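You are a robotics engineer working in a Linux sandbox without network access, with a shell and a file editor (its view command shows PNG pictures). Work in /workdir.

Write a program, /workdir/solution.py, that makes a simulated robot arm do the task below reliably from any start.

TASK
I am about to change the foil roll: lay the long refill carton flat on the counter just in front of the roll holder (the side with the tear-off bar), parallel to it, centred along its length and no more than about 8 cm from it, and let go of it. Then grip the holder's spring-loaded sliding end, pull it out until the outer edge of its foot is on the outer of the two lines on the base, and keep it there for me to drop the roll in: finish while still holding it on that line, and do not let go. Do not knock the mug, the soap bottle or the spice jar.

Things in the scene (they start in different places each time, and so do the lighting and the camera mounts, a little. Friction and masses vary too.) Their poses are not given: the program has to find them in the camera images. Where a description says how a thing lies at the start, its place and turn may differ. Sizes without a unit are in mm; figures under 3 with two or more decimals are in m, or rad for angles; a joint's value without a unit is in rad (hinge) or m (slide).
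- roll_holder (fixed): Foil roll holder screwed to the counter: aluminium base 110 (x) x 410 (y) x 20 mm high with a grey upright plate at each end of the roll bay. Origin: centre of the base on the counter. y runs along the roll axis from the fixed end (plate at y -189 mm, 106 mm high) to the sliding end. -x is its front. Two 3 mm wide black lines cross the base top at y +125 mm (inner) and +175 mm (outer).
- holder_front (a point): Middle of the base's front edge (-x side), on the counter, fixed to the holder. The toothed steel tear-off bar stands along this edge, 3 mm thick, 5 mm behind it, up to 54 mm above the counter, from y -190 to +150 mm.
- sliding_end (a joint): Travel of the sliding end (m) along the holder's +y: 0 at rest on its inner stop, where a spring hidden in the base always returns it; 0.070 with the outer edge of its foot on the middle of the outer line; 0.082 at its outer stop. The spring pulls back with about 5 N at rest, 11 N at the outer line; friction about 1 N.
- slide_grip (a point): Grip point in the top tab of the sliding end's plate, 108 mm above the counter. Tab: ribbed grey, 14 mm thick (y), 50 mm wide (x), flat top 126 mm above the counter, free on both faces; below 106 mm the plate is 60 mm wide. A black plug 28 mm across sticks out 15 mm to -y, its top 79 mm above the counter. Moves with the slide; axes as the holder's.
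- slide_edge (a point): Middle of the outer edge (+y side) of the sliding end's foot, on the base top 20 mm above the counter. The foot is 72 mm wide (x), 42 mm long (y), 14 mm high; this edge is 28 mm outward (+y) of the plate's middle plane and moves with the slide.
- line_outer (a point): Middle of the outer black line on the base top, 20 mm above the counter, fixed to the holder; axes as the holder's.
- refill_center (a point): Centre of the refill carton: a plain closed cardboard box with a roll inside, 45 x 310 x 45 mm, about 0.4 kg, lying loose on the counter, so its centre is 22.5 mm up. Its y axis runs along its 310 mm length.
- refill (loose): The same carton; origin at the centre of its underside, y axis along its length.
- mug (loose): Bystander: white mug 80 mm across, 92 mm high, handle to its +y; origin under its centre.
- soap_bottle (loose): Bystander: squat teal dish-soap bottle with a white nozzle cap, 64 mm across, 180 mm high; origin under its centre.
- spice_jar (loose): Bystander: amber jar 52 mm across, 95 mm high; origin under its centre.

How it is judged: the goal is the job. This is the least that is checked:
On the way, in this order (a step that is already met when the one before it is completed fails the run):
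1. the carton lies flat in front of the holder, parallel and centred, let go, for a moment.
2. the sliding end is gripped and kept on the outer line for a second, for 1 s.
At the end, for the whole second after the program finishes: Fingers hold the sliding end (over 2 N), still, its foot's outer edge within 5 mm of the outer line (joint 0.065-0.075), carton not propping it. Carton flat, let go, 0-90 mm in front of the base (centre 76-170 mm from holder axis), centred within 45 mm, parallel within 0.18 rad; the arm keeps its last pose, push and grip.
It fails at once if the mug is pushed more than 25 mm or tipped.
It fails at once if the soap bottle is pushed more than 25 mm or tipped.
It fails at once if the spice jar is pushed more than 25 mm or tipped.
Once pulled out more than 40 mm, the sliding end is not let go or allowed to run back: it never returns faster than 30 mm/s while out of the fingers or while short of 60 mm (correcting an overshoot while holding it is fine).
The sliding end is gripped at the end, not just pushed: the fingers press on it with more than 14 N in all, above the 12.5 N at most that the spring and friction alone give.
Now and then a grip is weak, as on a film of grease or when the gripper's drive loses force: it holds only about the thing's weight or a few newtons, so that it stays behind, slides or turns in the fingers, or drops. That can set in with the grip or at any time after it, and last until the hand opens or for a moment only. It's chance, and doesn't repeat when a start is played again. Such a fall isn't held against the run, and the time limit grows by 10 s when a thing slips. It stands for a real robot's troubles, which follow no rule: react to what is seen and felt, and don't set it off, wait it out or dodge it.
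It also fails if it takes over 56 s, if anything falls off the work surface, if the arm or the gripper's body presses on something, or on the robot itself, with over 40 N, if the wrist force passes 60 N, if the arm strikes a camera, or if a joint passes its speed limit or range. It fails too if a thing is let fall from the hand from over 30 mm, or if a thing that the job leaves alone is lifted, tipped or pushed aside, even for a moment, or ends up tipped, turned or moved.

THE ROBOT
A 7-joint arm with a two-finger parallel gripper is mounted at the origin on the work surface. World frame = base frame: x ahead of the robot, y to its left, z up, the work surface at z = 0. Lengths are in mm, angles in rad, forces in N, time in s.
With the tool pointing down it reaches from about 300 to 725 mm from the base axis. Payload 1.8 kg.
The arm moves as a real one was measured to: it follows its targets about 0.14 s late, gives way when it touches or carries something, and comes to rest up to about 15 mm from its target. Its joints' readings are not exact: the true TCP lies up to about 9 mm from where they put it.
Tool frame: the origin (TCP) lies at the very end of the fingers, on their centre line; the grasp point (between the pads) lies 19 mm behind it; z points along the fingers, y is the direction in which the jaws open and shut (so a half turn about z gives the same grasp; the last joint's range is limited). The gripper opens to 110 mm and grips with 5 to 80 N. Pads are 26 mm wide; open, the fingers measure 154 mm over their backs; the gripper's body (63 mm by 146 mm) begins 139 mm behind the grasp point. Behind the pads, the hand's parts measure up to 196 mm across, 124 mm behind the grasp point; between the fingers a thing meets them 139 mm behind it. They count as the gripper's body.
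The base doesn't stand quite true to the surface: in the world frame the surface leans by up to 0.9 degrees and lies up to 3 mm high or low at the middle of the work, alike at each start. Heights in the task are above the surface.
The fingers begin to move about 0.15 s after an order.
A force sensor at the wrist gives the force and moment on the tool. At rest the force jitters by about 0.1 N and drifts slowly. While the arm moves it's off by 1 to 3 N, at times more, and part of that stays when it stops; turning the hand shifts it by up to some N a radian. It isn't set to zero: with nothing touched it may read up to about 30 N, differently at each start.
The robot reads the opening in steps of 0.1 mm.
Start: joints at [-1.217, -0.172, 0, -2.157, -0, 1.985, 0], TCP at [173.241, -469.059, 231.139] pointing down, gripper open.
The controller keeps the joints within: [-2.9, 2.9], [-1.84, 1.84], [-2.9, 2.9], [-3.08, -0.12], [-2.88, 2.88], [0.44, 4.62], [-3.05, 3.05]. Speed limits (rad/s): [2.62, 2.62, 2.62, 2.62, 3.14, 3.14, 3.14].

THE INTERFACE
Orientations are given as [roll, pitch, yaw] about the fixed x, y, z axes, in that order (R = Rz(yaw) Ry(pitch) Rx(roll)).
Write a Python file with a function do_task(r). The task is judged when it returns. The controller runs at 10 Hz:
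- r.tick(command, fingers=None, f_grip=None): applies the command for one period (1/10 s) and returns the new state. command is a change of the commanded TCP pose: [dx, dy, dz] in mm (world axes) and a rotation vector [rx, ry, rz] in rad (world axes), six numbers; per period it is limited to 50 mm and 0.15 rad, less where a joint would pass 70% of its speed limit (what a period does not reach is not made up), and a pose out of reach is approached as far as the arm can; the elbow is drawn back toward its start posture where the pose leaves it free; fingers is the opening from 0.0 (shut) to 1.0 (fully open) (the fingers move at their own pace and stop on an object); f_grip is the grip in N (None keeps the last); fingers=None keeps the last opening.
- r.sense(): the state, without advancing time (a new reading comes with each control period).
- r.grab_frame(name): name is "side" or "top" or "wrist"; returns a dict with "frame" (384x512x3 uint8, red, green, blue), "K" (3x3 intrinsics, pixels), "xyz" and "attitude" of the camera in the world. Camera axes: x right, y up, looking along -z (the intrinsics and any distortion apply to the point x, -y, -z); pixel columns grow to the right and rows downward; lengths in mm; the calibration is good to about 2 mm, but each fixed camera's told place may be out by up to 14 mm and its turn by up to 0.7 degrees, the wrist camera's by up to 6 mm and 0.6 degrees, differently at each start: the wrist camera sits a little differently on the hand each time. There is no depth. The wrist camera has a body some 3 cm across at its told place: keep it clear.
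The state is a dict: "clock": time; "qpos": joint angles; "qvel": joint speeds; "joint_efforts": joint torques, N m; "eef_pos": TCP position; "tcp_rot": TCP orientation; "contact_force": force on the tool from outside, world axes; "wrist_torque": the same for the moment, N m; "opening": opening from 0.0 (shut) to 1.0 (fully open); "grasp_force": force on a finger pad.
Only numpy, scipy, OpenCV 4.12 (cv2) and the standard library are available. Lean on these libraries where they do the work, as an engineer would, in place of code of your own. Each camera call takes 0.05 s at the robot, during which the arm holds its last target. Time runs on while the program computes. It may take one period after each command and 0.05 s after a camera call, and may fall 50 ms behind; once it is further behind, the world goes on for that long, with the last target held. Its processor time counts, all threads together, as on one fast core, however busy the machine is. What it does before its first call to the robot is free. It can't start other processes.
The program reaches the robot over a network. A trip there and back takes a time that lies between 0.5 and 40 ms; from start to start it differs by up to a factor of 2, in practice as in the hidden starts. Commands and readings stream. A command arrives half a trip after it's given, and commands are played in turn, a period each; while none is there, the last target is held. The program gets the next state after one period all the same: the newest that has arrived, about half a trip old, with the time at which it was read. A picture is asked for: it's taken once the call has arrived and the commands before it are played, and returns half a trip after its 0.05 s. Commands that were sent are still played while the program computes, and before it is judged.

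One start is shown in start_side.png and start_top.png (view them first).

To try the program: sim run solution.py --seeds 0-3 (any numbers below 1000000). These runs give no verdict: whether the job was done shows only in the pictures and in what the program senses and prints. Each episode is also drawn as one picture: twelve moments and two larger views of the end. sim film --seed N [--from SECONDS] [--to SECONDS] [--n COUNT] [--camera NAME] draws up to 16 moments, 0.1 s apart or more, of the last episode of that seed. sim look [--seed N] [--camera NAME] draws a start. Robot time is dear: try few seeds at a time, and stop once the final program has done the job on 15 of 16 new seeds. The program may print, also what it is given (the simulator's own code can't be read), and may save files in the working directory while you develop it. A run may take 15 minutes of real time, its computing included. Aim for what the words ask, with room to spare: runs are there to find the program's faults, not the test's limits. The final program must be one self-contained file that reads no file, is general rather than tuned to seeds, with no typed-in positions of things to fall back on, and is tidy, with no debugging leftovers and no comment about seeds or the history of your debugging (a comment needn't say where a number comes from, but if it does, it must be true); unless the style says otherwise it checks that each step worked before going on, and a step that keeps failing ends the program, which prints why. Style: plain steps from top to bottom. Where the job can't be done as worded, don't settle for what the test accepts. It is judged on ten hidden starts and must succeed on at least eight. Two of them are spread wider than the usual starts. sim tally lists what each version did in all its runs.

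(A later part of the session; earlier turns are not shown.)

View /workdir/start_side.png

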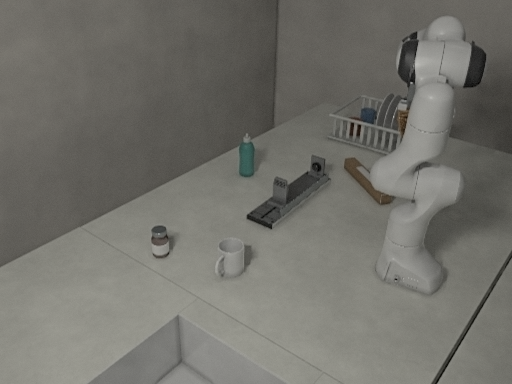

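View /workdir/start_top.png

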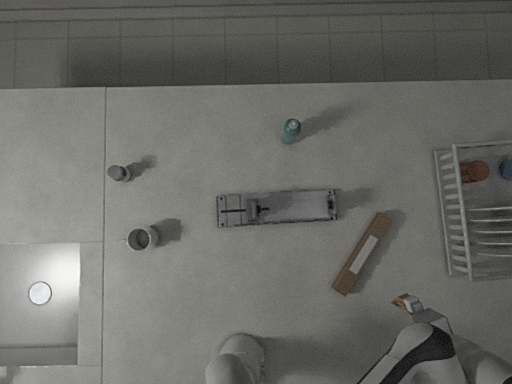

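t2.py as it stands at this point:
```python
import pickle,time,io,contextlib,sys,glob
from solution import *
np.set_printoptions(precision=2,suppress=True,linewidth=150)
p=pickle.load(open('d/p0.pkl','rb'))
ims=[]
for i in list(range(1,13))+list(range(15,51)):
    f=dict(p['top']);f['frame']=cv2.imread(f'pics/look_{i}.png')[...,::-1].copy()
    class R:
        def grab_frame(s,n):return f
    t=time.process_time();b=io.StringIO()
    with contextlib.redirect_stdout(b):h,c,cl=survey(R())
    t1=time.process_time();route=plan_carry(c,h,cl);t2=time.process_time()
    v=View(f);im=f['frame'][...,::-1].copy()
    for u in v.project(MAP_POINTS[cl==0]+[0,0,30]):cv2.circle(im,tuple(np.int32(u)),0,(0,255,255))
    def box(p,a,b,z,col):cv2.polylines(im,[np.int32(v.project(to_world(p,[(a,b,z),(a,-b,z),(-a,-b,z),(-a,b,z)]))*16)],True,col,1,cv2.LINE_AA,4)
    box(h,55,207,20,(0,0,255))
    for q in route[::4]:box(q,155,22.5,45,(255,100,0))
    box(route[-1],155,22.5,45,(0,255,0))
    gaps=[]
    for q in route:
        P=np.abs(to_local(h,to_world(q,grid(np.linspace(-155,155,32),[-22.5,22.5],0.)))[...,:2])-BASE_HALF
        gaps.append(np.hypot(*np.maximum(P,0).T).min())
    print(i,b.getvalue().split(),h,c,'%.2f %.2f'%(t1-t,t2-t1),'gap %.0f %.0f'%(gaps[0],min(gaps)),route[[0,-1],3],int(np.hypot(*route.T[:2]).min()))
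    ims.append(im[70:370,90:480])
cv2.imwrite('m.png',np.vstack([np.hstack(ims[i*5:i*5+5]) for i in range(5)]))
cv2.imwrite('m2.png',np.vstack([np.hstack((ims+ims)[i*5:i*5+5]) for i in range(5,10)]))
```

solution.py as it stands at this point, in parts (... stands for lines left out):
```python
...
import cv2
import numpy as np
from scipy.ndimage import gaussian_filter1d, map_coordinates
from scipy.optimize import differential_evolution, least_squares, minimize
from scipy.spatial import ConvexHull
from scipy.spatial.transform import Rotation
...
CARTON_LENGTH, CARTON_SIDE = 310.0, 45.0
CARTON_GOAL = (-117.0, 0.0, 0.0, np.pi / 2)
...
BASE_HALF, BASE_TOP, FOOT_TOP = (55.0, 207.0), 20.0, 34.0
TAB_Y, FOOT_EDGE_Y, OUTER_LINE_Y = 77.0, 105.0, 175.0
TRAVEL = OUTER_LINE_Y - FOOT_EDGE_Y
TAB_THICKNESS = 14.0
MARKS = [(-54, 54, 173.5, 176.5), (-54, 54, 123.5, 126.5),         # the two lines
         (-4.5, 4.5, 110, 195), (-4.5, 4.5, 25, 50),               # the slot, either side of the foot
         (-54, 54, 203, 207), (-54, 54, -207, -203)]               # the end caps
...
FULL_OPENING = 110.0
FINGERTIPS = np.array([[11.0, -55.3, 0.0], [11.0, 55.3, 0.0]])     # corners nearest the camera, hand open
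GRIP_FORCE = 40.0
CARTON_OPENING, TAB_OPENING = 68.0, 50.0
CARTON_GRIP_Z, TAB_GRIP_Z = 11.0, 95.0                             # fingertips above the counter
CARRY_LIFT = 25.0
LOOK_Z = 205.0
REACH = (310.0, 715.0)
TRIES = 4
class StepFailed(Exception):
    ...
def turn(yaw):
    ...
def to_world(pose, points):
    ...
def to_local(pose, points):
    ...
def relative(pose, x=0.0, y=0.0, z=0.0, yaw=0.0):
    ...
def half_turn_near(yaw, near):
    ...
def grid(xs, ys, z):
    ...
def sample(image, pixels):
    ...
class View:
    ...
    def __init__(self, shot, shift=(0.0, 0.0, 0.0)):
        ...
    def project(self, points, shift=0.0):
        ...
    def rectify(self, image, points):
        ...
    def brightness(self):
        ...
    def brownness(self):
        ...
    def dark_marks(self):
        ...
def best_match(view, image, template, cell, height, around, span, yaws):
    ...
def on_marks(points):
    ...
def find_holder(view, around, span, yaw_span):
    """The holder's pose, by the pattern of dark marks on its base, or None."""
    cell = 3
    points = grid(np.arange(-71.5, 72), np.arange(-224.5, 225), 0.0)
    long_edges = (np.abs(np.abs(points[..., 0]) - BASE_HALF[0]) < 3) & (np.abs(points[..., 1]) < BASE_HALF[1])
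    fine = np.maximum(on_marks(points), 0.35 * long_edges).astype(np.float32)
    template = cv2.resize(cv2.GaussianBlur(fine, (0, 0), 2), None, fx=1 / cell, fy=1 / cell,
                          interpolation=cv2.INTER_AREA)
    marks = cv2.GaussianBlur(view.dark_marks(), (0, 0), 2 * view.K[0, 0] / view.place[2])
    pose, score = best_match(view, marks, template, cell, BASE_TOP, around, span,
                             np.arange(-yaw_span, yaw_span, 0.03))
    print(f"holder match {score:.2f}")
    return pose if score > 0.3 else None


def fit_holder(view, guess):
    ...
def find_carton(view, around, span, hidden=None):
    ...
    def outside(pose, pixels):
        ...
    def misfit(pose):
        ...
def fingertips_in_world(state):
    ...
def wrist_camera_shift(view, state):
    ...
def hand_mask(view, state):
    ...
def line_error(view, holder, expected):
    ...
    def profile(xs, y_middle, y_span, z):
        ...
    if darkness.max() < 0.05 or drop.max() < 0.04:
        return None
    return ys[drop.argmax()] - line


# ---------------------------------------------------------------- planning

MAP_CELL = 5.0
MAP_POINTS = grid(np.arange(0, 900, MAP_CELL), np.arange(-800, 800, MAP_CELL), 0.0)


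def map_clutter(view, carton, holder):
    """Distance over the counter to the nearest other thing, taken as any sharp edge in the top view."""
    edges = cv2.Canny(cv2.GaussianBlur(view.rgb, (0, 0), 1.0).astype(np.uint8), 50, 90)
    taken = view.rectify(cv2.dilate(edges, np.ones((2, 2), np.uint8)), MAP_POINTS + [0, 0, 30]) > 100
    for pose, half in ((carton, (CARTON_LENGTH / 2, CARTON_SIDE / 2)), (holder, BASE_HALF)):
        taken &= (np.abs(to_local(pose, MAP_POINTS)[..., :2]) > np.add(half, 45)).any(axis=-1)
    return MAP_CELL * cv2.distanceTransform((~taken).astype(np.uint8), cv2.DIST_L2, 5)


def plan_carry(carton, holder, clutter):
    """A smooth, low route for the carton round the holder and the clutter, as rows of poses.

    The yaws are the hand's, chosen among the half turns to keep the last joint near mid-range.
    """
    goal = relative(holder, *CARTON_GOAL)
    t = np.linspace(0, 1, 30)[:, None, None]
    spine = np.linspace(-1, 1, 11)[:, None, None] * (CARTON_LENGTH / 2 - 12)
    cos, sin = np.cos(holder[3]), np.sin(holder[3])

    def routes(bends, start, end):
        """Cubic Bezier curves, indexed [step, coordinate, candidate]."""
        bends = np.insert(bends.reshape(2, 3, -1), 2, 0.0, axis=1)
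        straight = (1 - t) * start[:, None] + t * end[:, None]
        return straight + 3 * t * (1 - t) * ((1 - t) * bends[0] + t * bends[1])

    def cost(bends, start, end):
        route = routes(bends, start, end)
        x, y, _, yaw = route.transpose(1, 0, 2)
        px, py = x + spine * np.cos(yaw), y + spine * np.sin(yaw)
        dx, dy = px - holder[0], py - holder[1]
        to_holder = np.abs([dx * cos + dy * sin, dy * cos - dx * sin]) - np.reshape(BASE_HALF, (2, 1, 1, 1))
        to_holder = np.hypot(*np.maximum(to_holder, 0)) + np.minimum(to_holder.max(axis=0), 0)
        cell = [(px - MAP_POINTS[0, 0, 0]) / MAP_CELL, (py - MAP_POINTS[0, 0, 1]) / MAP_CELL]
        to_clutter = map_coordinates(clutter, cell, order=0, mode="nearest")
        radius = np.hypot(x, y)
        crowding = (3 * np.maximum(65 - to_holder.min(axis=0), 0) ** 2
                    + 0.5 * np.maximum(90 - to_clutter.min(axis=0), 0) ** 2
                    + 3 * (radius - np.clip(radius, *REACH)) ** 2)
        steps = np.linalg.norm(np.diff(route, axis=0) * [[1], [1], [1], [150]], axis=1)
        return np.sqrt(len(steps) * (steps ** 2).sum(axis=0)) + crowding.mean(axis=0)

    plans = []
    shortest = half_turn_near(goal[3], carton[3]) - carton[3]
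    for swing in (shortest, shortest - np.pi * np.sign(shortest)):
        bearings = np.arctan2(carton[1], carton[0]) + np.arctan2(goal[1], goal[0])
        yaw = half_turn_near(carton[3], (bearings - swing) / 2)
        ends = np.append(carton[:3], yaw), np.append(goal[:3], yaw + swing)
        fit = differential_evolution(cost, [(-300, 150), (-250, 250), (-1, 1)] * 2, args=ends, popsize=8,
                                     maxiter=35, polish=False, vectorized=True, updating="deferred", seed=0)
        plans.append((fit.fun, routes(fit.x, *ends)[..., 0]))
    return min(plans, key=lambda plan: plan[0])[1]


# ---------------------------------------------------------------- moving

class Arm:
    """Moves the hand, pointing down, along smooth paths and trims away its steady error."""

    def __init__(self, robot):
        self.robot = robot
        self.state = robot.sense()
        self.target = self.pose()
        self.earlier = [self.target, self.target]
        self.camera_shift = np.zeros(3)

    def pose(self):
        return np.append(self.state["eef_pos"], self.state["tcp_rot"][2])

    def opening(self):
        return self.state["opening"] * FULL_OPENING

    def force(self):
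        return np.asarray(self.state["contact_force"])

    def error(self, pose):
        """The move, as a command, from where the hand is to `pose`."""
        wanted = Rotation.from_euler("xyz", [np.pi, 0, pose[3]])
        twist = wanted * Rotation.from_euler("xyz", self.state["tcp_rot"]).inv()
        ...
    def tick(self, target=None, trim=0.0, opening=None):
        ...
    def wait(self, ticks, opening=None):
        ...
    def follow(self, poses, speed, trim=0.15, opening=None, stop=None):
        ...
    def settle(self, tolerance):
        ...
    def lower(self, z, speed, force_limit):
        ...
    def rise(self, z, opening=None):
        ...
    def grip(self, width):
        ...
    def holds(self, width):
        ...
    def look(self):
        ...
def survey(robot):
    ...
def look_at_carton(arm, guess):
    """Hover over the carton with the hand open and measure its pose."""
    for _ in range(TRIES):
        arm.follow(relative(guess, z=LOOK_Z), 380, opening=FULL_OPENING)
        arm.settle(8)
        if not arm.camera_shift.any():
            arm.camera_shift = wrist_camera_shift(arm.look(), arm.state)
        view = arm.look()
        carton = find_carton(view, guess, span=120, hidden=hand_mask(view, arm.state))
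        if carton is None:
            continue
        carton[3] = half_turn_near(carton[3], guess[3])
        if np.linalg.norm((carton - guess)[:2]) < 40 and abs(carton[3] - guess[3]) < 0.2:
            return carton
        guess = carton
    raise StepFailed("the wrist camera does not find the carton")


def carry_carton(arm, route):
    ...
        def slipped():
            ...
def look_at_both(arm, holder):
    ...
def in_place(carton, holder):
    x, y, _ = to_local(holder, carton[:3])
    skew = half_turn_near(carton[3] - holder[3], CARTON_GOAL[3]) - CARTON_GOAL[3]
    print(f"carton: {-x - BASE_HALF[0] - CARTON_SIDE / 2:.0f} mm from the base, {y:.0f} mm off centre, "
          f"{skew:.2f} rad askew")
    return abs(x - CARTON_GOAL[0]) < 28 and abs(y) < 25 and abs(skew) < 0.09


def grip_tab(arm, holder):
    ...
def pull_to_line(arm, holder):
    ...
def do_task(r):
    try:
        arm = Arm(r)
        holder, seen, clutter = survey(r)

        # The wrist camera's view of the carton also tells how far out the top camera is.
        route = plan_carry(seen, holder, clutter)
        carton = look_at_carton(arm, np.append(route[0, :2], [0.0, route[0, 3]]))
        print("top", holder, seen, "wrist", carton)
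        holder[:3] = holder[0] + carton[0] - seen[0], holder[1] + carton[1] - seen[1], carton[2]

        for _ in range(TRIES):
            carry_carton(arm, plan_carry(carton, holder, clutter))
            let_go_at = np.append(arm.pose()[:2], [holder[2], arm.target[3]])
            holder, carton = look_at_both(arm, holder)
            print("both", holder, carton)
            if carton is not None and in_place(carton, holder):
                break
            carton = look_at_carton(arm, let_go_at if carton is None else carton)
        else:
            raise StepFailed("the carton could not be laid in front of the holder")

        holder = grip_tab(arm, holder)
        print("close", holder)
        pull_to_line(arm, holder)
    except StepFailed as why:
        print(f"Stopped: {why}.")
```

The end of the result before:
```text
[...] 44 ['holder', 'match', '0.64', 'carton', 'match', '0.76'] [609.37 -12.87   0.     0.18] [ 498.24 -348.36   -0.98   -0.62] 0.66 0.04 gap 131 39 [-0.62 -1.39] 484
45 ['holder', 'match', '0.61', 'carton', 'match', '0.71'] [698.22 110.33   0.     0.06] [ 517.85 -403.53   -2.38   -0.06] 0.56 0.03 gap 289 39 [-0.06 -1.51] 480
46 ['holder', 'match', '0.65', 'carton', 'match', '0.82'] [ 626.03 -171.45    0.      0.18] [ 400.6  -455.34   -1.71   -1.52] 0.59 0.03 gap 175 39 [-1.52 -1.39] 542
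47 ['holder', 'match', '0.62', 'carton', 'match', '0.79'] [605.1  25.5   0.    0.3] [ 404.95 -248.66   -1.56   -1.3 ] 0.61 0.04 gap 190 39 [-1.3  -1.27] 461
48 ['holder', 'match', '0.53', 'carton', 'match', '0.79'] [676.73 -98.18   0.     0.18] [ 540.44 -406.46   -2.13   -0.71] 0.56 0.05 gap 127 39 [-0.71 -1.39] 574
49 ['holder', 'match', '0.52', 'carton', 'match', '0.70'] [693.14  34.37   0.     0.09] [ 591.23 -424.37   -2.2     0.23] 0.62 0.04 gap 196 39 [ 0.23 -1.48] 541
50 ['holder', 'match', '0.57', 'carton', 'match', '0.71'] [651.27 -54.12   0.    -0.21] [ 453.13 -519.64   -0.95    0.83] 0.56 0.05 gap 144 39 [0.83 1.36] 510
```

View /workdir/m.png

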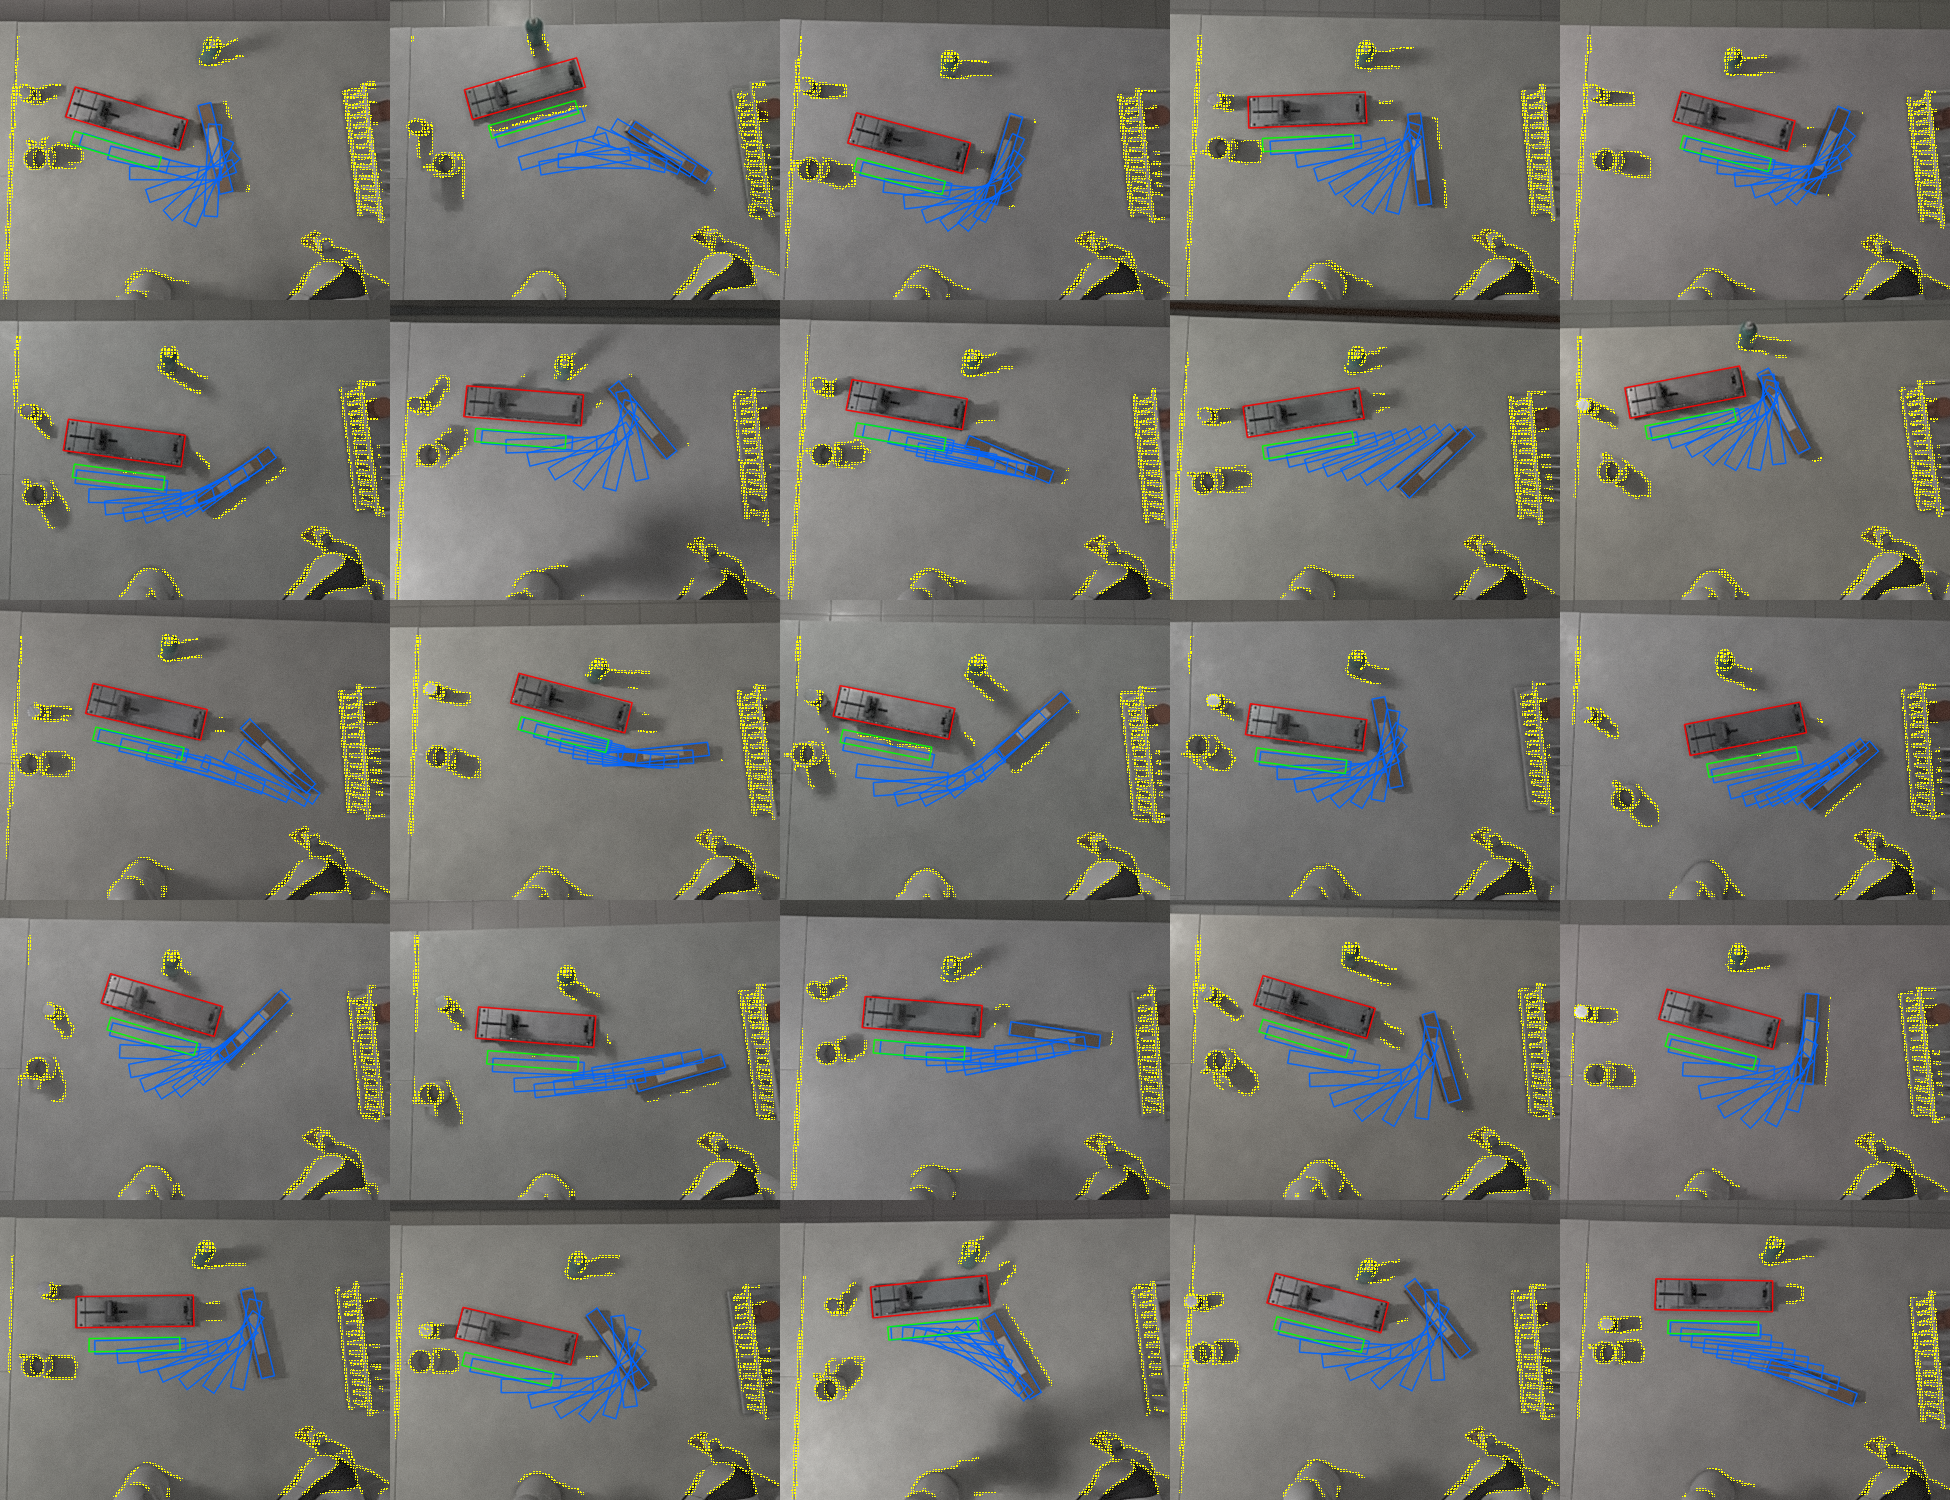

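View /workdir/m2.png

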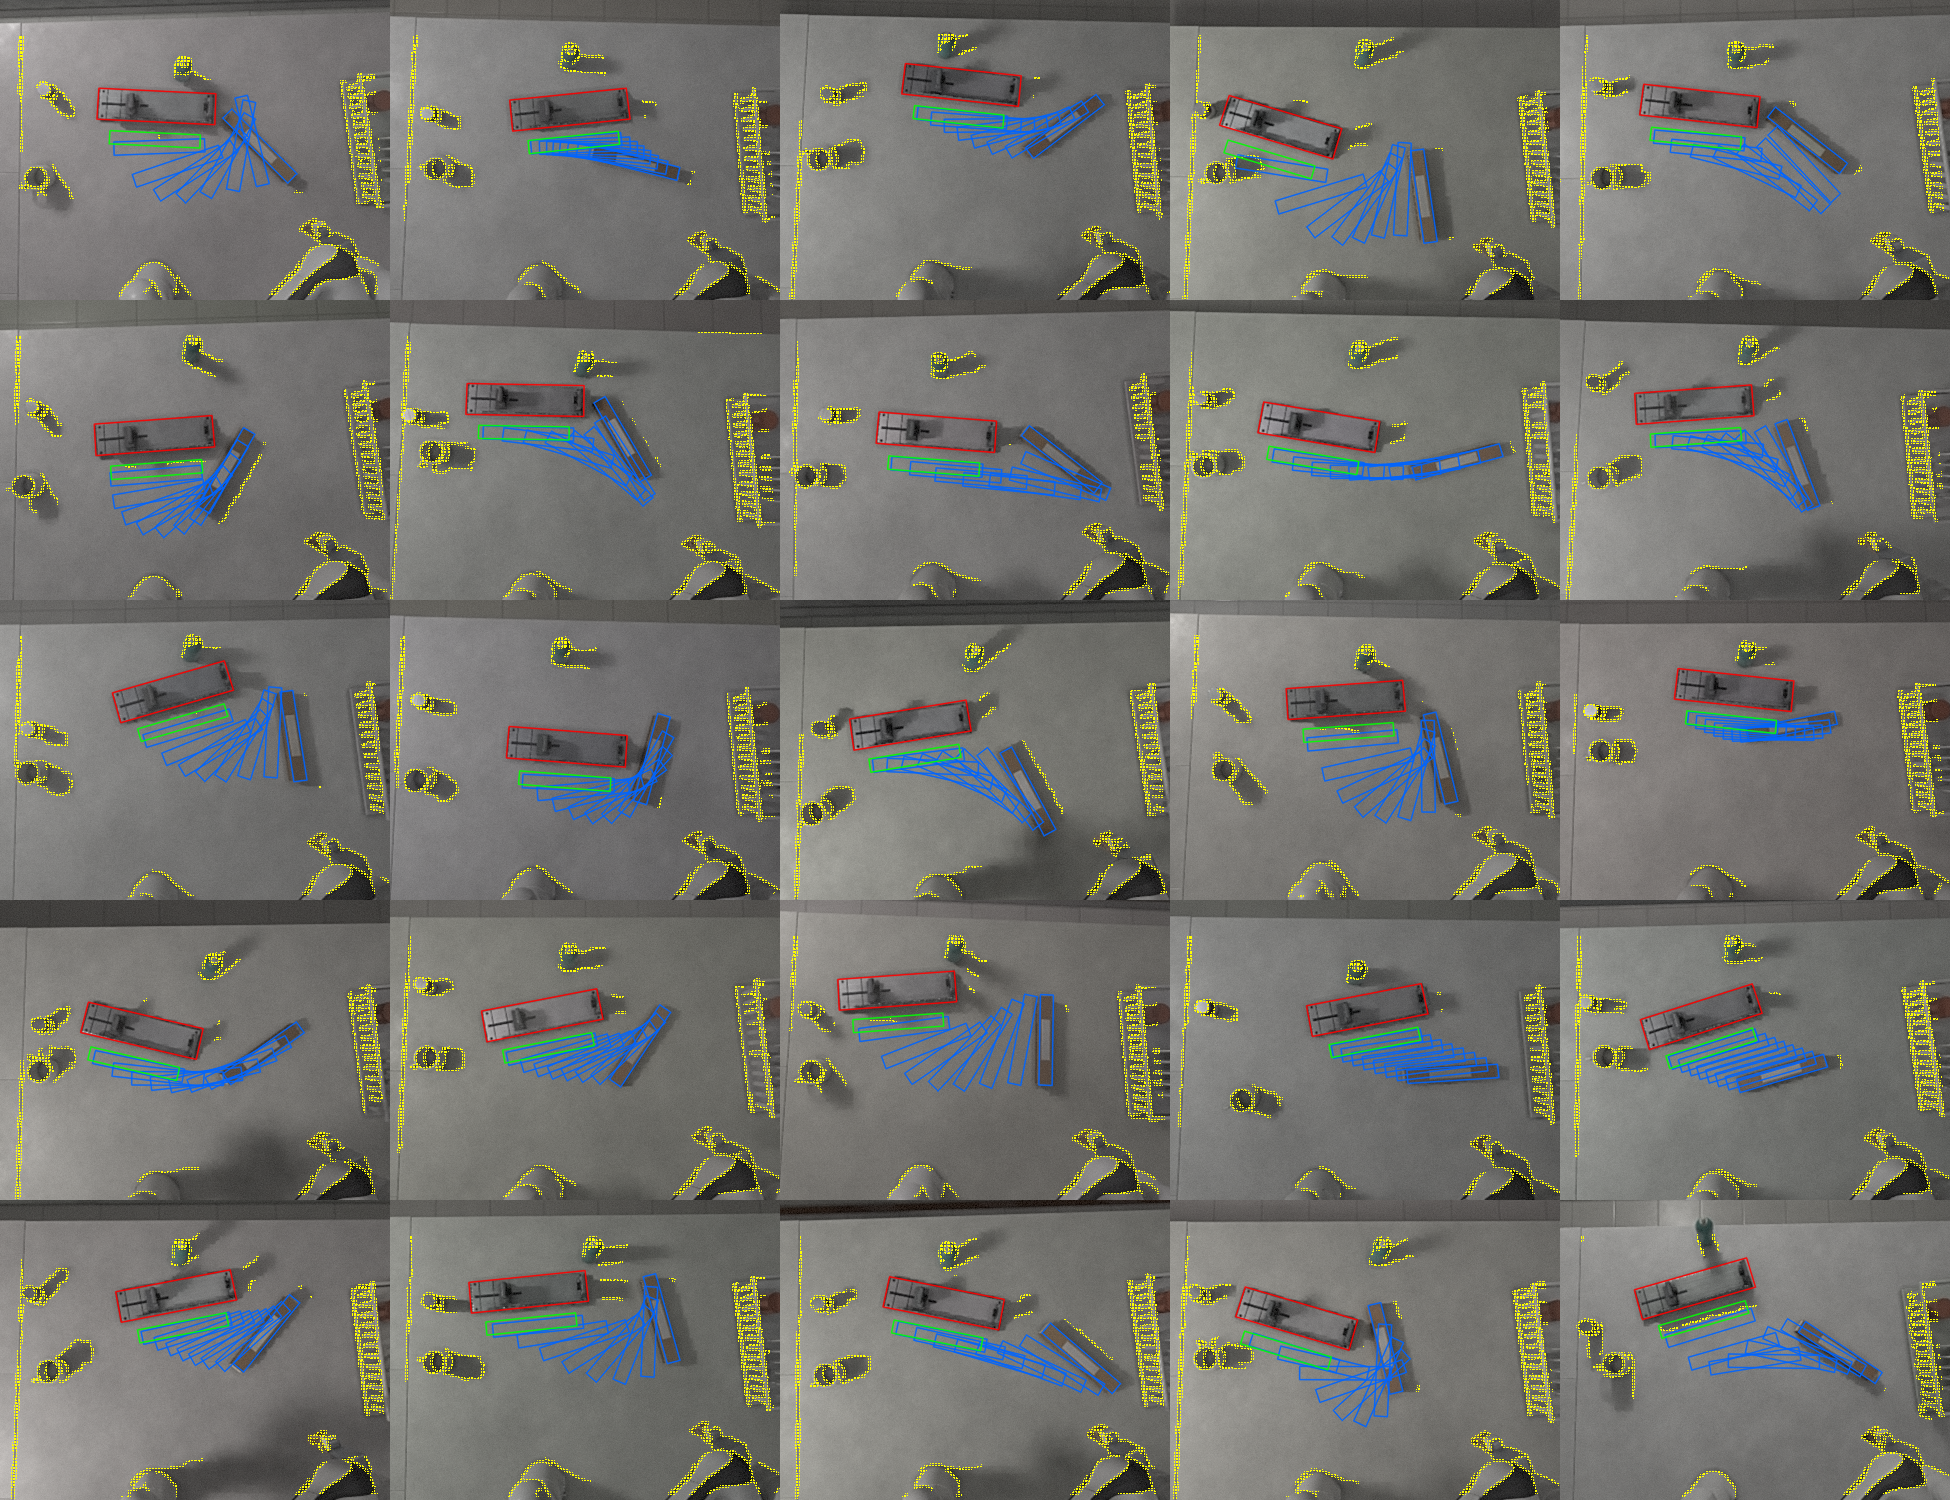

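```bash
cd /workdir; python - <<'E'
s=open('solution.py').read()
a=s.index("MAP_CELL = 5.0");b=s.index("# ---------------------------------------------------------------- moving")
s=s[:a]+'''MAP_CELL = 5.0
MAP_POINTS = grid(np.arange(-700, 350, MAP_CELL), np.arange(-850, 600, MAP_CELL), 0.0)    # holder's frame


def map_clutter(view, carton, holder):
    """Distance over the counter to the nearest other thing: any fine detail in the top view, which shadows lack."""
    bright = cv2.GaussianBlur(view.brightness(), (0, 0), 0.8)
    disc = cv2.getStructuringElement(cv2.MORPH_ELLIPSE, (5, 5))
    detail = cv2.morphologyEx(bright, cv2.MORPH_CLOSE, disc) - cv2.morphologyEx(bright, cv2.MORPH_OPEN, disc)
    points = to_world(holder, MAP_POINTS + [0, 0, 70])
    taken = view.rectify(detail, points) > 0.13
    for pose, half in ((carton, (CARTON_LENGTH / 2, CARTON_SIDE / 2)), (holder, BASE_HALF)):
        taken &= (np.abs(to_local(pose, points)[..., :2]) > np.add(half, 40)).any(axis=-1)
    return MAP_CELL * cv2.distanceTransform((~taken).astype(np.uint8), cv2.DIST_L2, 5)


def clearance(clutter, x, y):
    return map_coordinates(clutter, [(x - MAP_POINTS[0, 0, 0]) / MAP_CELL, (y - MAP_POINTS[0, 0, 1]) / MAP_CELL],
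                           order=0, mode="nearest")


def choose_goal(clutter):
    """The carton's place in the holder's frame, drawn back a little if something stands by its far end."""
    x, y, z, yaw = CARTON_GOAL
    for dx, dy in ((0, 0), (5, -8), (10, -16), (12, -24)):
        if clearance(clutter, x + dx + np.array([-1, 1]) * CARTON_SIDE / 2,
                     np.full(2, y + dy + CARTON_LENGTH / 2)).min() > 35:
            break
    return np.array([x + dx, y + dy, z, yaw])


def plan_carry(carton, holder, clutter):
    """A smooth route for the carton round the holder and the clutter, as rows of world poses.

    It ends by sliding in lengthwise. The yaws are the hand's, chosen to keep the last joint near mid-range.
    """
    start = np.append(to_local(holder, carton[:3]), carton[3] - holder[3])
    goal = choose_goal(clutter)
    robot = to_local(holder, np.zeros(3))
    t = np.linspace(0, 1, 30)[:, None, None]
    spine = np.linspace(-1, 1, 11)[:, None, None] * (CARTON_LENGTH / 2 - 12)

    def routes(bends, end):
        """Cubic Bezier curves in the holder's frame, indexed [step, coordinate, candidate]."""
        bends = np.insert(bends.reshape(2, 3, -1), 2, 0.0, axis=1)
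        straight = (1 - t) * start[:, None] + t * end[:, None]
        return straight + 3 * t * (1 - t) * ((1 - t) * bends[0] + t * bends[1])

    def cost(bends, end):
        route = routes(bends, end)
        x, y, _, yaw = route.transpose(1, 0, 2)
        px, py = x + spine * np.cos(yaw), y + spine * np.sin(yaw)
        to_holder = np.abs([px, py]) - np.reshape(BASE_HALF, (2, 1, 1, 1))
        to_holder = np.hypot(*np.maximum(to_holder, 0)) + np.minimum(to_holder.max(axis=0), 0)
        off_lane = np.clip(py / 120, 0, 1) * np.abs(px - goal[0])
        radius = np.hypot(x - robot[0], y - robot[1])
        crowding = (3 * np.maximum(65 - to_holder.min(axis=0), 0) ** 2
                    + 0.5 * np.maximum(90 - clearance(clutter, px, py).min(axis=0), 0) ** 2
                    + 0.5 * off_lane.max(axis=0) ** 2
                    + 3 * (radius - np.clip(radius, *REACH)) ** 2)
        steps = np.linalg.norm(np.diff(route, axis=0) * [[1], [1], [1], [150]], axis=1)
        return np.sqrt(len(steps) * (steps ** 2).sum(axis=0)) + crowding.mean(axis=0)

    plans = []
    shortest = half_turn_near(goal[3], start[3]) - start[3]
    for swing in (shortest, shortest - np.copysign(np.pi, shortest)):
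        end = np.append(goal[:3], start[3] + swing)
        fit = differential_evolution(cost, [(-300, 150), (-250, 250), (-1, 1)] * 2, args=(end,), popsize=8,
                                     maxiter=50, polish=False, vectorized=True, updating="deferred", seed=0)
        plans.append((fit.fun, routes(fit.x, end)[..., 0]))
    route = np.array([relative(holder, *pose) for pose in min(plans, key=lambda plan: plan[0])[1]])
    twist = np.mean(route[:, 3] - np.arctan2(route[:, 1], route[:, 0]))
    return route + [0, 0, 0, half_turn_near(twist, 0) - twist]


'''+s[b:]
s=s.replace("score > 0.3 else","score > 0.25 else").replace("abs(y) < 25 and","abs(y) < 35 and")
open('solution.py','w').write(s)
E
sed -i 's/v.project(MAP_POINTS\[cl==0\]+\[0,0,30\])/v.project(to_world(h,MAP_POINTS[cl==0]+[0,0,70]))/; s/print(i,b.getvalue().split(),h,c,/print(i,choose_goal(cl)[:2],/' t2.py
OMP_NUM_THREADS=1 OPENBLAS_NUM_THREADS=1 python t2.py
```

View /workdir/m2.png

```text
1 [-117.    0.] 0.71 0.06 gap 45 39 [ 0.22 -1.87] 420
2 [-117.    0.] 0.72 0.03 gap 210 39 [-2.18 -1.3 ] 575
3 [-117.    0.] 0.62 0.05 gap 94 40 [-0.32 -1.84] 346
4 [-117.    0.] 0.67 0.05 gap 140 39 [ 0.08 -1.54] 508
5 [-117.    0.] 0.71 0.06 gap 96 39 [-0.43 -1.84] 461
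6 [-117.    0.] 0.67 0.05 gap 117 40 [-0.97 -1.72] 365
7 [-117.    0.] 0.63 0.05 gap 88 38 [-2.48 -1.66] 495
8 [-117.    0.] 0.64 0.05 gap 32 31 [1.16 1.39] 477
9 [-117.    0.] 0.62 0.05 gap 256 39 [-0.84 -1.42] 505
10 [-117.    0.] 0.57 0.05 gap 52 39 [ 0.45 -1.39] 579
11 [-117.    0.] 0.57 0.04 gap 123 38 [-2.38 -1.81] 465
12 [-117.    0.] 0.56 0.05 gap 62 39 [-1.48 -1.84] 537
15 [-117.    0.] 0.63 0.05 gap 162 39 [-0.86 -1.78] 464
16 [-117.    0.] 0.65 0.05 gap 29 29 [ 0.17 -1.72] 422
17 [-117.    0.] 0.68 0.05 gap 158 39 [-0.89 -1.39] 469
18 [-117.    0.] 0.62 0.05 gap 48 39 [-0.8  -1.87] 501
19 [-117.    0.] 0.70 0.04 gap 172 39 [-1.31 -1.66] 442
20 [-117.    0.] 0.66 0.05 gap 97 36 [-1.73 -1.66] 478
21 [-117.    0.] 0.70 0.05 gap 161 37 [0.25 1.27] 455
22 [-117.    0.] 0.68 0.04 gap 77 39 [-0.1  -1.84] 449
23 [-117.    0.] 0.70 0.05 gap 162 39 [ 0.2  -1.57] 497
24 [-117.    0.] 0.64 0.05 gap 58 39 [ 0.58 -1.81] 371
25 [-117.    0.] 0.70 0.05 gap 31 31 [0.51 1.66] 505
26 [-117.    0.] 0.64 0.06 gap 76 39 [-2.52 -1.84] 505
27 [-117.    0.] 0.64 0.05 gap 166 39 [-1.96 -1.6 ] 495
28 [-117.    0.] 0.68 0.05 gap 23 23 [-2.38 -1.63] 502
29 [-117.    0.] 0.58 0.06 gap 76 39 [-1.83 -1.48] 525
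30 [-117.    0.] 0.59 0.05 gap 127 39 [-0.95 -1.69] 607
31 [-105.  -24.] 0.58 0.03 gap 247 27 [0.11 1.27] 339
32 [-117.    0.] 0.54 0.05 gap 30 30 [-2.26 -1.69] 492
33 [-117.    0.] 0.58 0.05 gap 50 39 [-0.55 -1.51] 421
34 [-117.    0.] 0.57 0.05 gap 33 33 [0.51 1.54] 478
35 [-117.    0.] 0.56 0.04 gap 85 39 [-2.26 -1.66] 419
36 [-117.    0.] 0.55 0.04 gap 132 39 [-1.33 -1.75] 433
37 [-117.    0.] 0.57 0.04 gap 76 39 [0.33 1.63] 479
38 [-117.    0.] 0.59 0.04 gap 156 39 [ 0.11 -1.3 ] 591
39 [-117.    0.] 0.55 0.04 gap 53 39 [-0.31 -1.66] 391
40 [-117.    0.] 0.57 0.04 gap 123 39 [0.47 1.72] 423
41 [-117.    0.] 0.65 0.05 gap 59 39 [0.2  1.63] 526
42 [-117.    0.] 0.59 0.06 gap 30 30 [-1.39 -1.69] 583
43 [-117.    0.] 0.64 0.05 gap 100 39 [-0.98 -1.81] 406
44 [-117.    0.] 0.68 0.06 gap 131 39 [-0.62 -1.39] 495
45 [-117.    0.] 0.67 0.04 gap 289 39 [-0.06 -1.51] 569
46 [-117.    0.] 0.70 0.05 gap 175 39 [-1.52 -1.39] 545
47 [-117.    0.] 0.70 0.05 gap 190 39 [-1.3  -1.27] 475
48 [-117.    0.] 0.62 0.05 gap 127 39 [-0.71 -1.39] 574
49 [-117.    0.] 0.68 0.04 gap 196 39 [ 0.23 -1.48] 574
50 [-117.    0.] 0.70 0.05 gap 144 37 [-2.31 -1.78] 512
```

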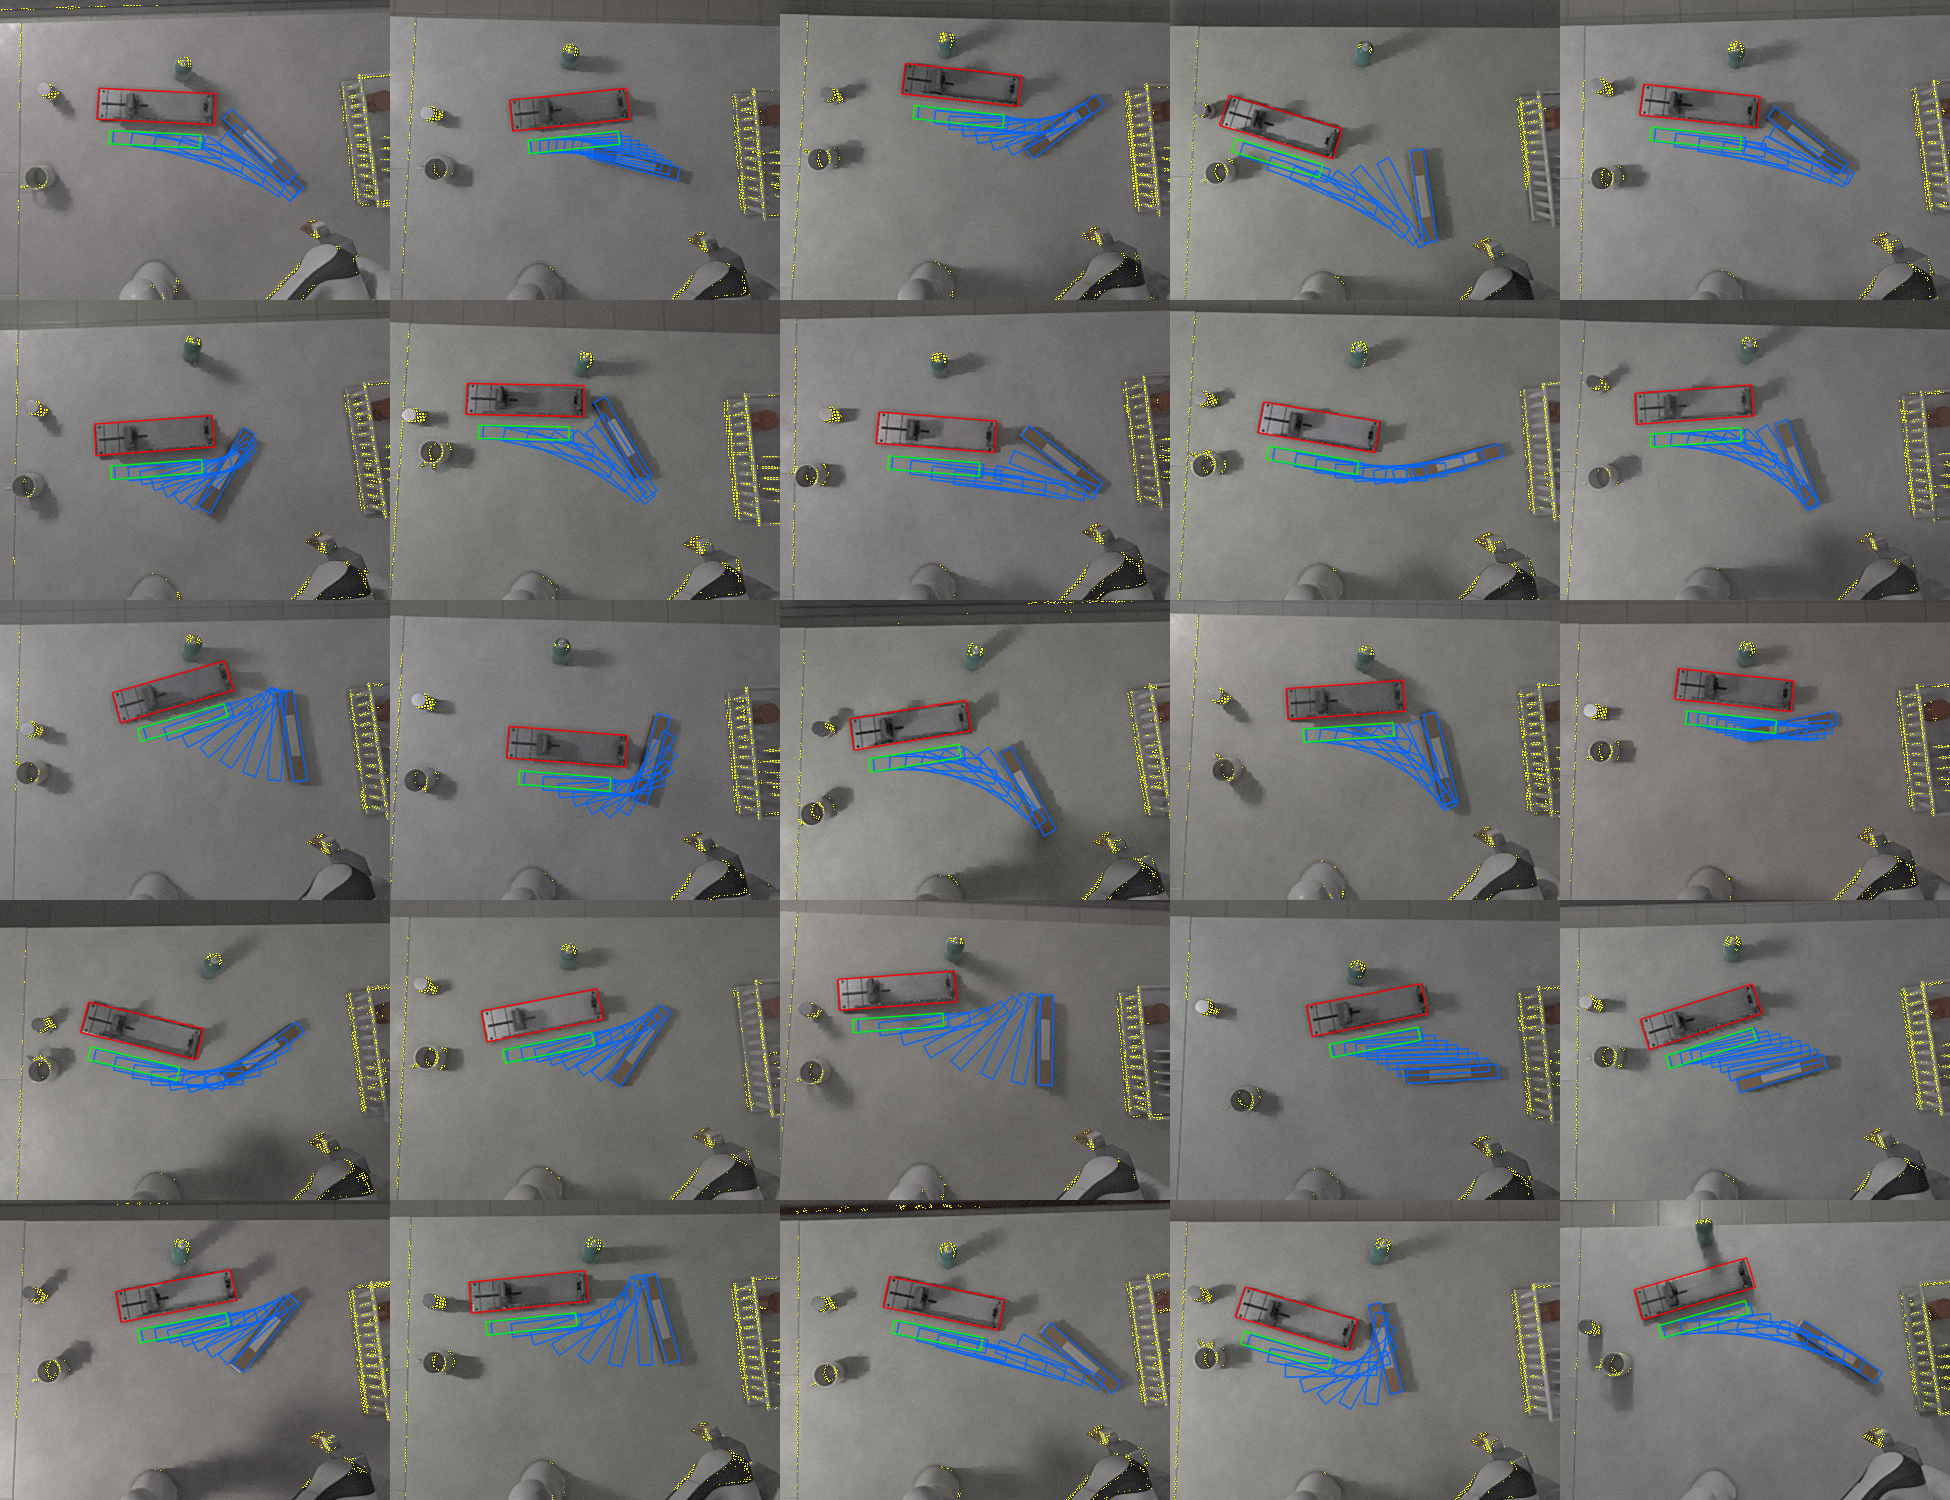

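```bash
cd /workdir; python - <<'E'
s=open('solution.py').read()
a=s.index("    plans = []");b=s.index("# ---------------------------------------------------------------- moving")
s=s[:a]+'''    plans = []
    for end in (goal, goal - [0, 0, 0, np.pi]):
        fit = differential_evolution(cost, [(-300, 150), (-250, 250), (-1, 1)] * 2, args=(end,), popsize=8,
                                     maxiter=50, polish=False, vectorized=True, updating="deferred", seed=0)
        plans.append((fit.fun, routes(fit.x, end)[..., 0]))
    return np.array([relative(holder, *pose) for pose in min(plans, key=lambda plan: plan[0])[1]])


'''+s[b:]
s=s.replace('''as rows of world poses.

    It ends by sliding in lengthwise. The yaws are the hand's, chosen to keep the last joint near mid-range.
    """''','''ending lengthwise; rows of world poses."""''')
s=s.replace('''        route = plan_carry(seen, holder, clutter)
        carton = look_at_carton(arm, np.append(route[0, :2], [0.0, route[0, 3]]))
''','''        carton = look_at_carton(arm, seen)
''')
s=s.replace('''measure its pose."""
    for _''','''measure its pose, with the yaw at which to grip it."""
    guess = np.append(guess[:3], half_turn_near(guess[3], np.arctan2(guess[1], guess[0])))
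    for _''')
s=s.replace("points) > 0.13","points) > 0.1")
open('solution.py','w').write(s)
E
cat solution.py wrap.txt > dev.py; sim run dev.py --seeds 0-1
```

```text
seed 0: ran (32.99 s, 0.72 s of it while the program computed)
  peaks (forces smoothed over 0.04 s; joint_speed as a share of its limit): {'wrist_N': 12.48, 'joint_speed': 0.37}
  printed:
    holder match 0.68
    carton match 0.73
    tips [(np.float64(157.42857142857142), np.int64(216)), (np.float64(320.7), np.int64(215))] [-1.53 -2.25 10.09]
    carton match 0.82
    top [599.08  76.85   0.    -0.3 ] [ 490.83 -227.77   -0.65    0.22] wrist [ 485.54 -228.08   -1.57    0.23]
    holder match 0.72
    carton match 0.81
    both [591.1   84.14  -0.25  -0.29] [480.53 108.46  -2.58   1.27]
    carton: 35 mm from the base, -8 mm off centre, -0.01 rad askew
    close [590.17  83.24  -3.43  -0.28]
    line 174.5 (0.64) edge 103.5 (0.31)
    rest -71.0
    line 174.5 (0.59) edge 150.9 (0.21)
    exp -22.606995548769135 err -23.606995548769135
    line 174.5 (0.57) edge 170.8 (0.42)
    exp -2.92269202524227 err -3.67269202524227
    line 174.5 (0.59) edge 173.9 (0.28)
    exp 0.40487428758578403 err -0.595125712414216
    line 174.5 (0.59) edge 174.0 (0.27)
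    -0.5
    tag 78521
seed 1: ran (30.97 s, 0.79 s of it while the program computed)
  peaks (forces smoothed over 0.04 s; joint_speed as a share of its limit): {'wrist_N': 12.13, 'joint_speed': 0.38}
  printed:
    holder match 0.48
    carton match 0.80
    tips [(np.float64(150.0), np.int64(215)), (np.float64(314.14285714285717), np.int64(216))] [ 3.17 -1.88 11.6 ]
    carton match 0.77
    top [693.23  78.03   0.     0.27] [ 463.23 -417.24   -0.97    0.95] wrist [ 484.35 -442.04    5.45   -2.18]
    holder match 0.68
    carton match 0.82
    both [705.97  65.44   7.55   0.27] [598.72  24.78   3.44   1.84]
    carton: 37 mm from the base, -10 mm off centre, -0.01 rad askew
    close [705.47  65.98   6.55   0.27]
    line 175.0 (0.46) edge 103.8 (0.17)
    rest -71.25
    line 175.8 (0.42) edge 153.5 (0.16)
    exp -20.45037947071617 err -22.20037947071617
    line 176.0 (0.40) edge 172.2 (0.20)
    exp -3.332374130557511 err -3.8323741305575254
    line 176.0 (0.39) edge 173.9 (0.34)
    exp -0.35153515716372397 err -2.1015351571637098
    line 176.0 (0.38) edge 175.1 (0.15)
    exp 1.058976896571366 err -0.9410231034286198
    line 176.0 (0.39) edge 175.2 (0.17)
    -0.75
    tag 51353
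seed 0 drawn, picture: /workdir/pics/film_4_0.png
seed 1 drawn, picture: /workdir/pics/film_4_1.png
2 run
```

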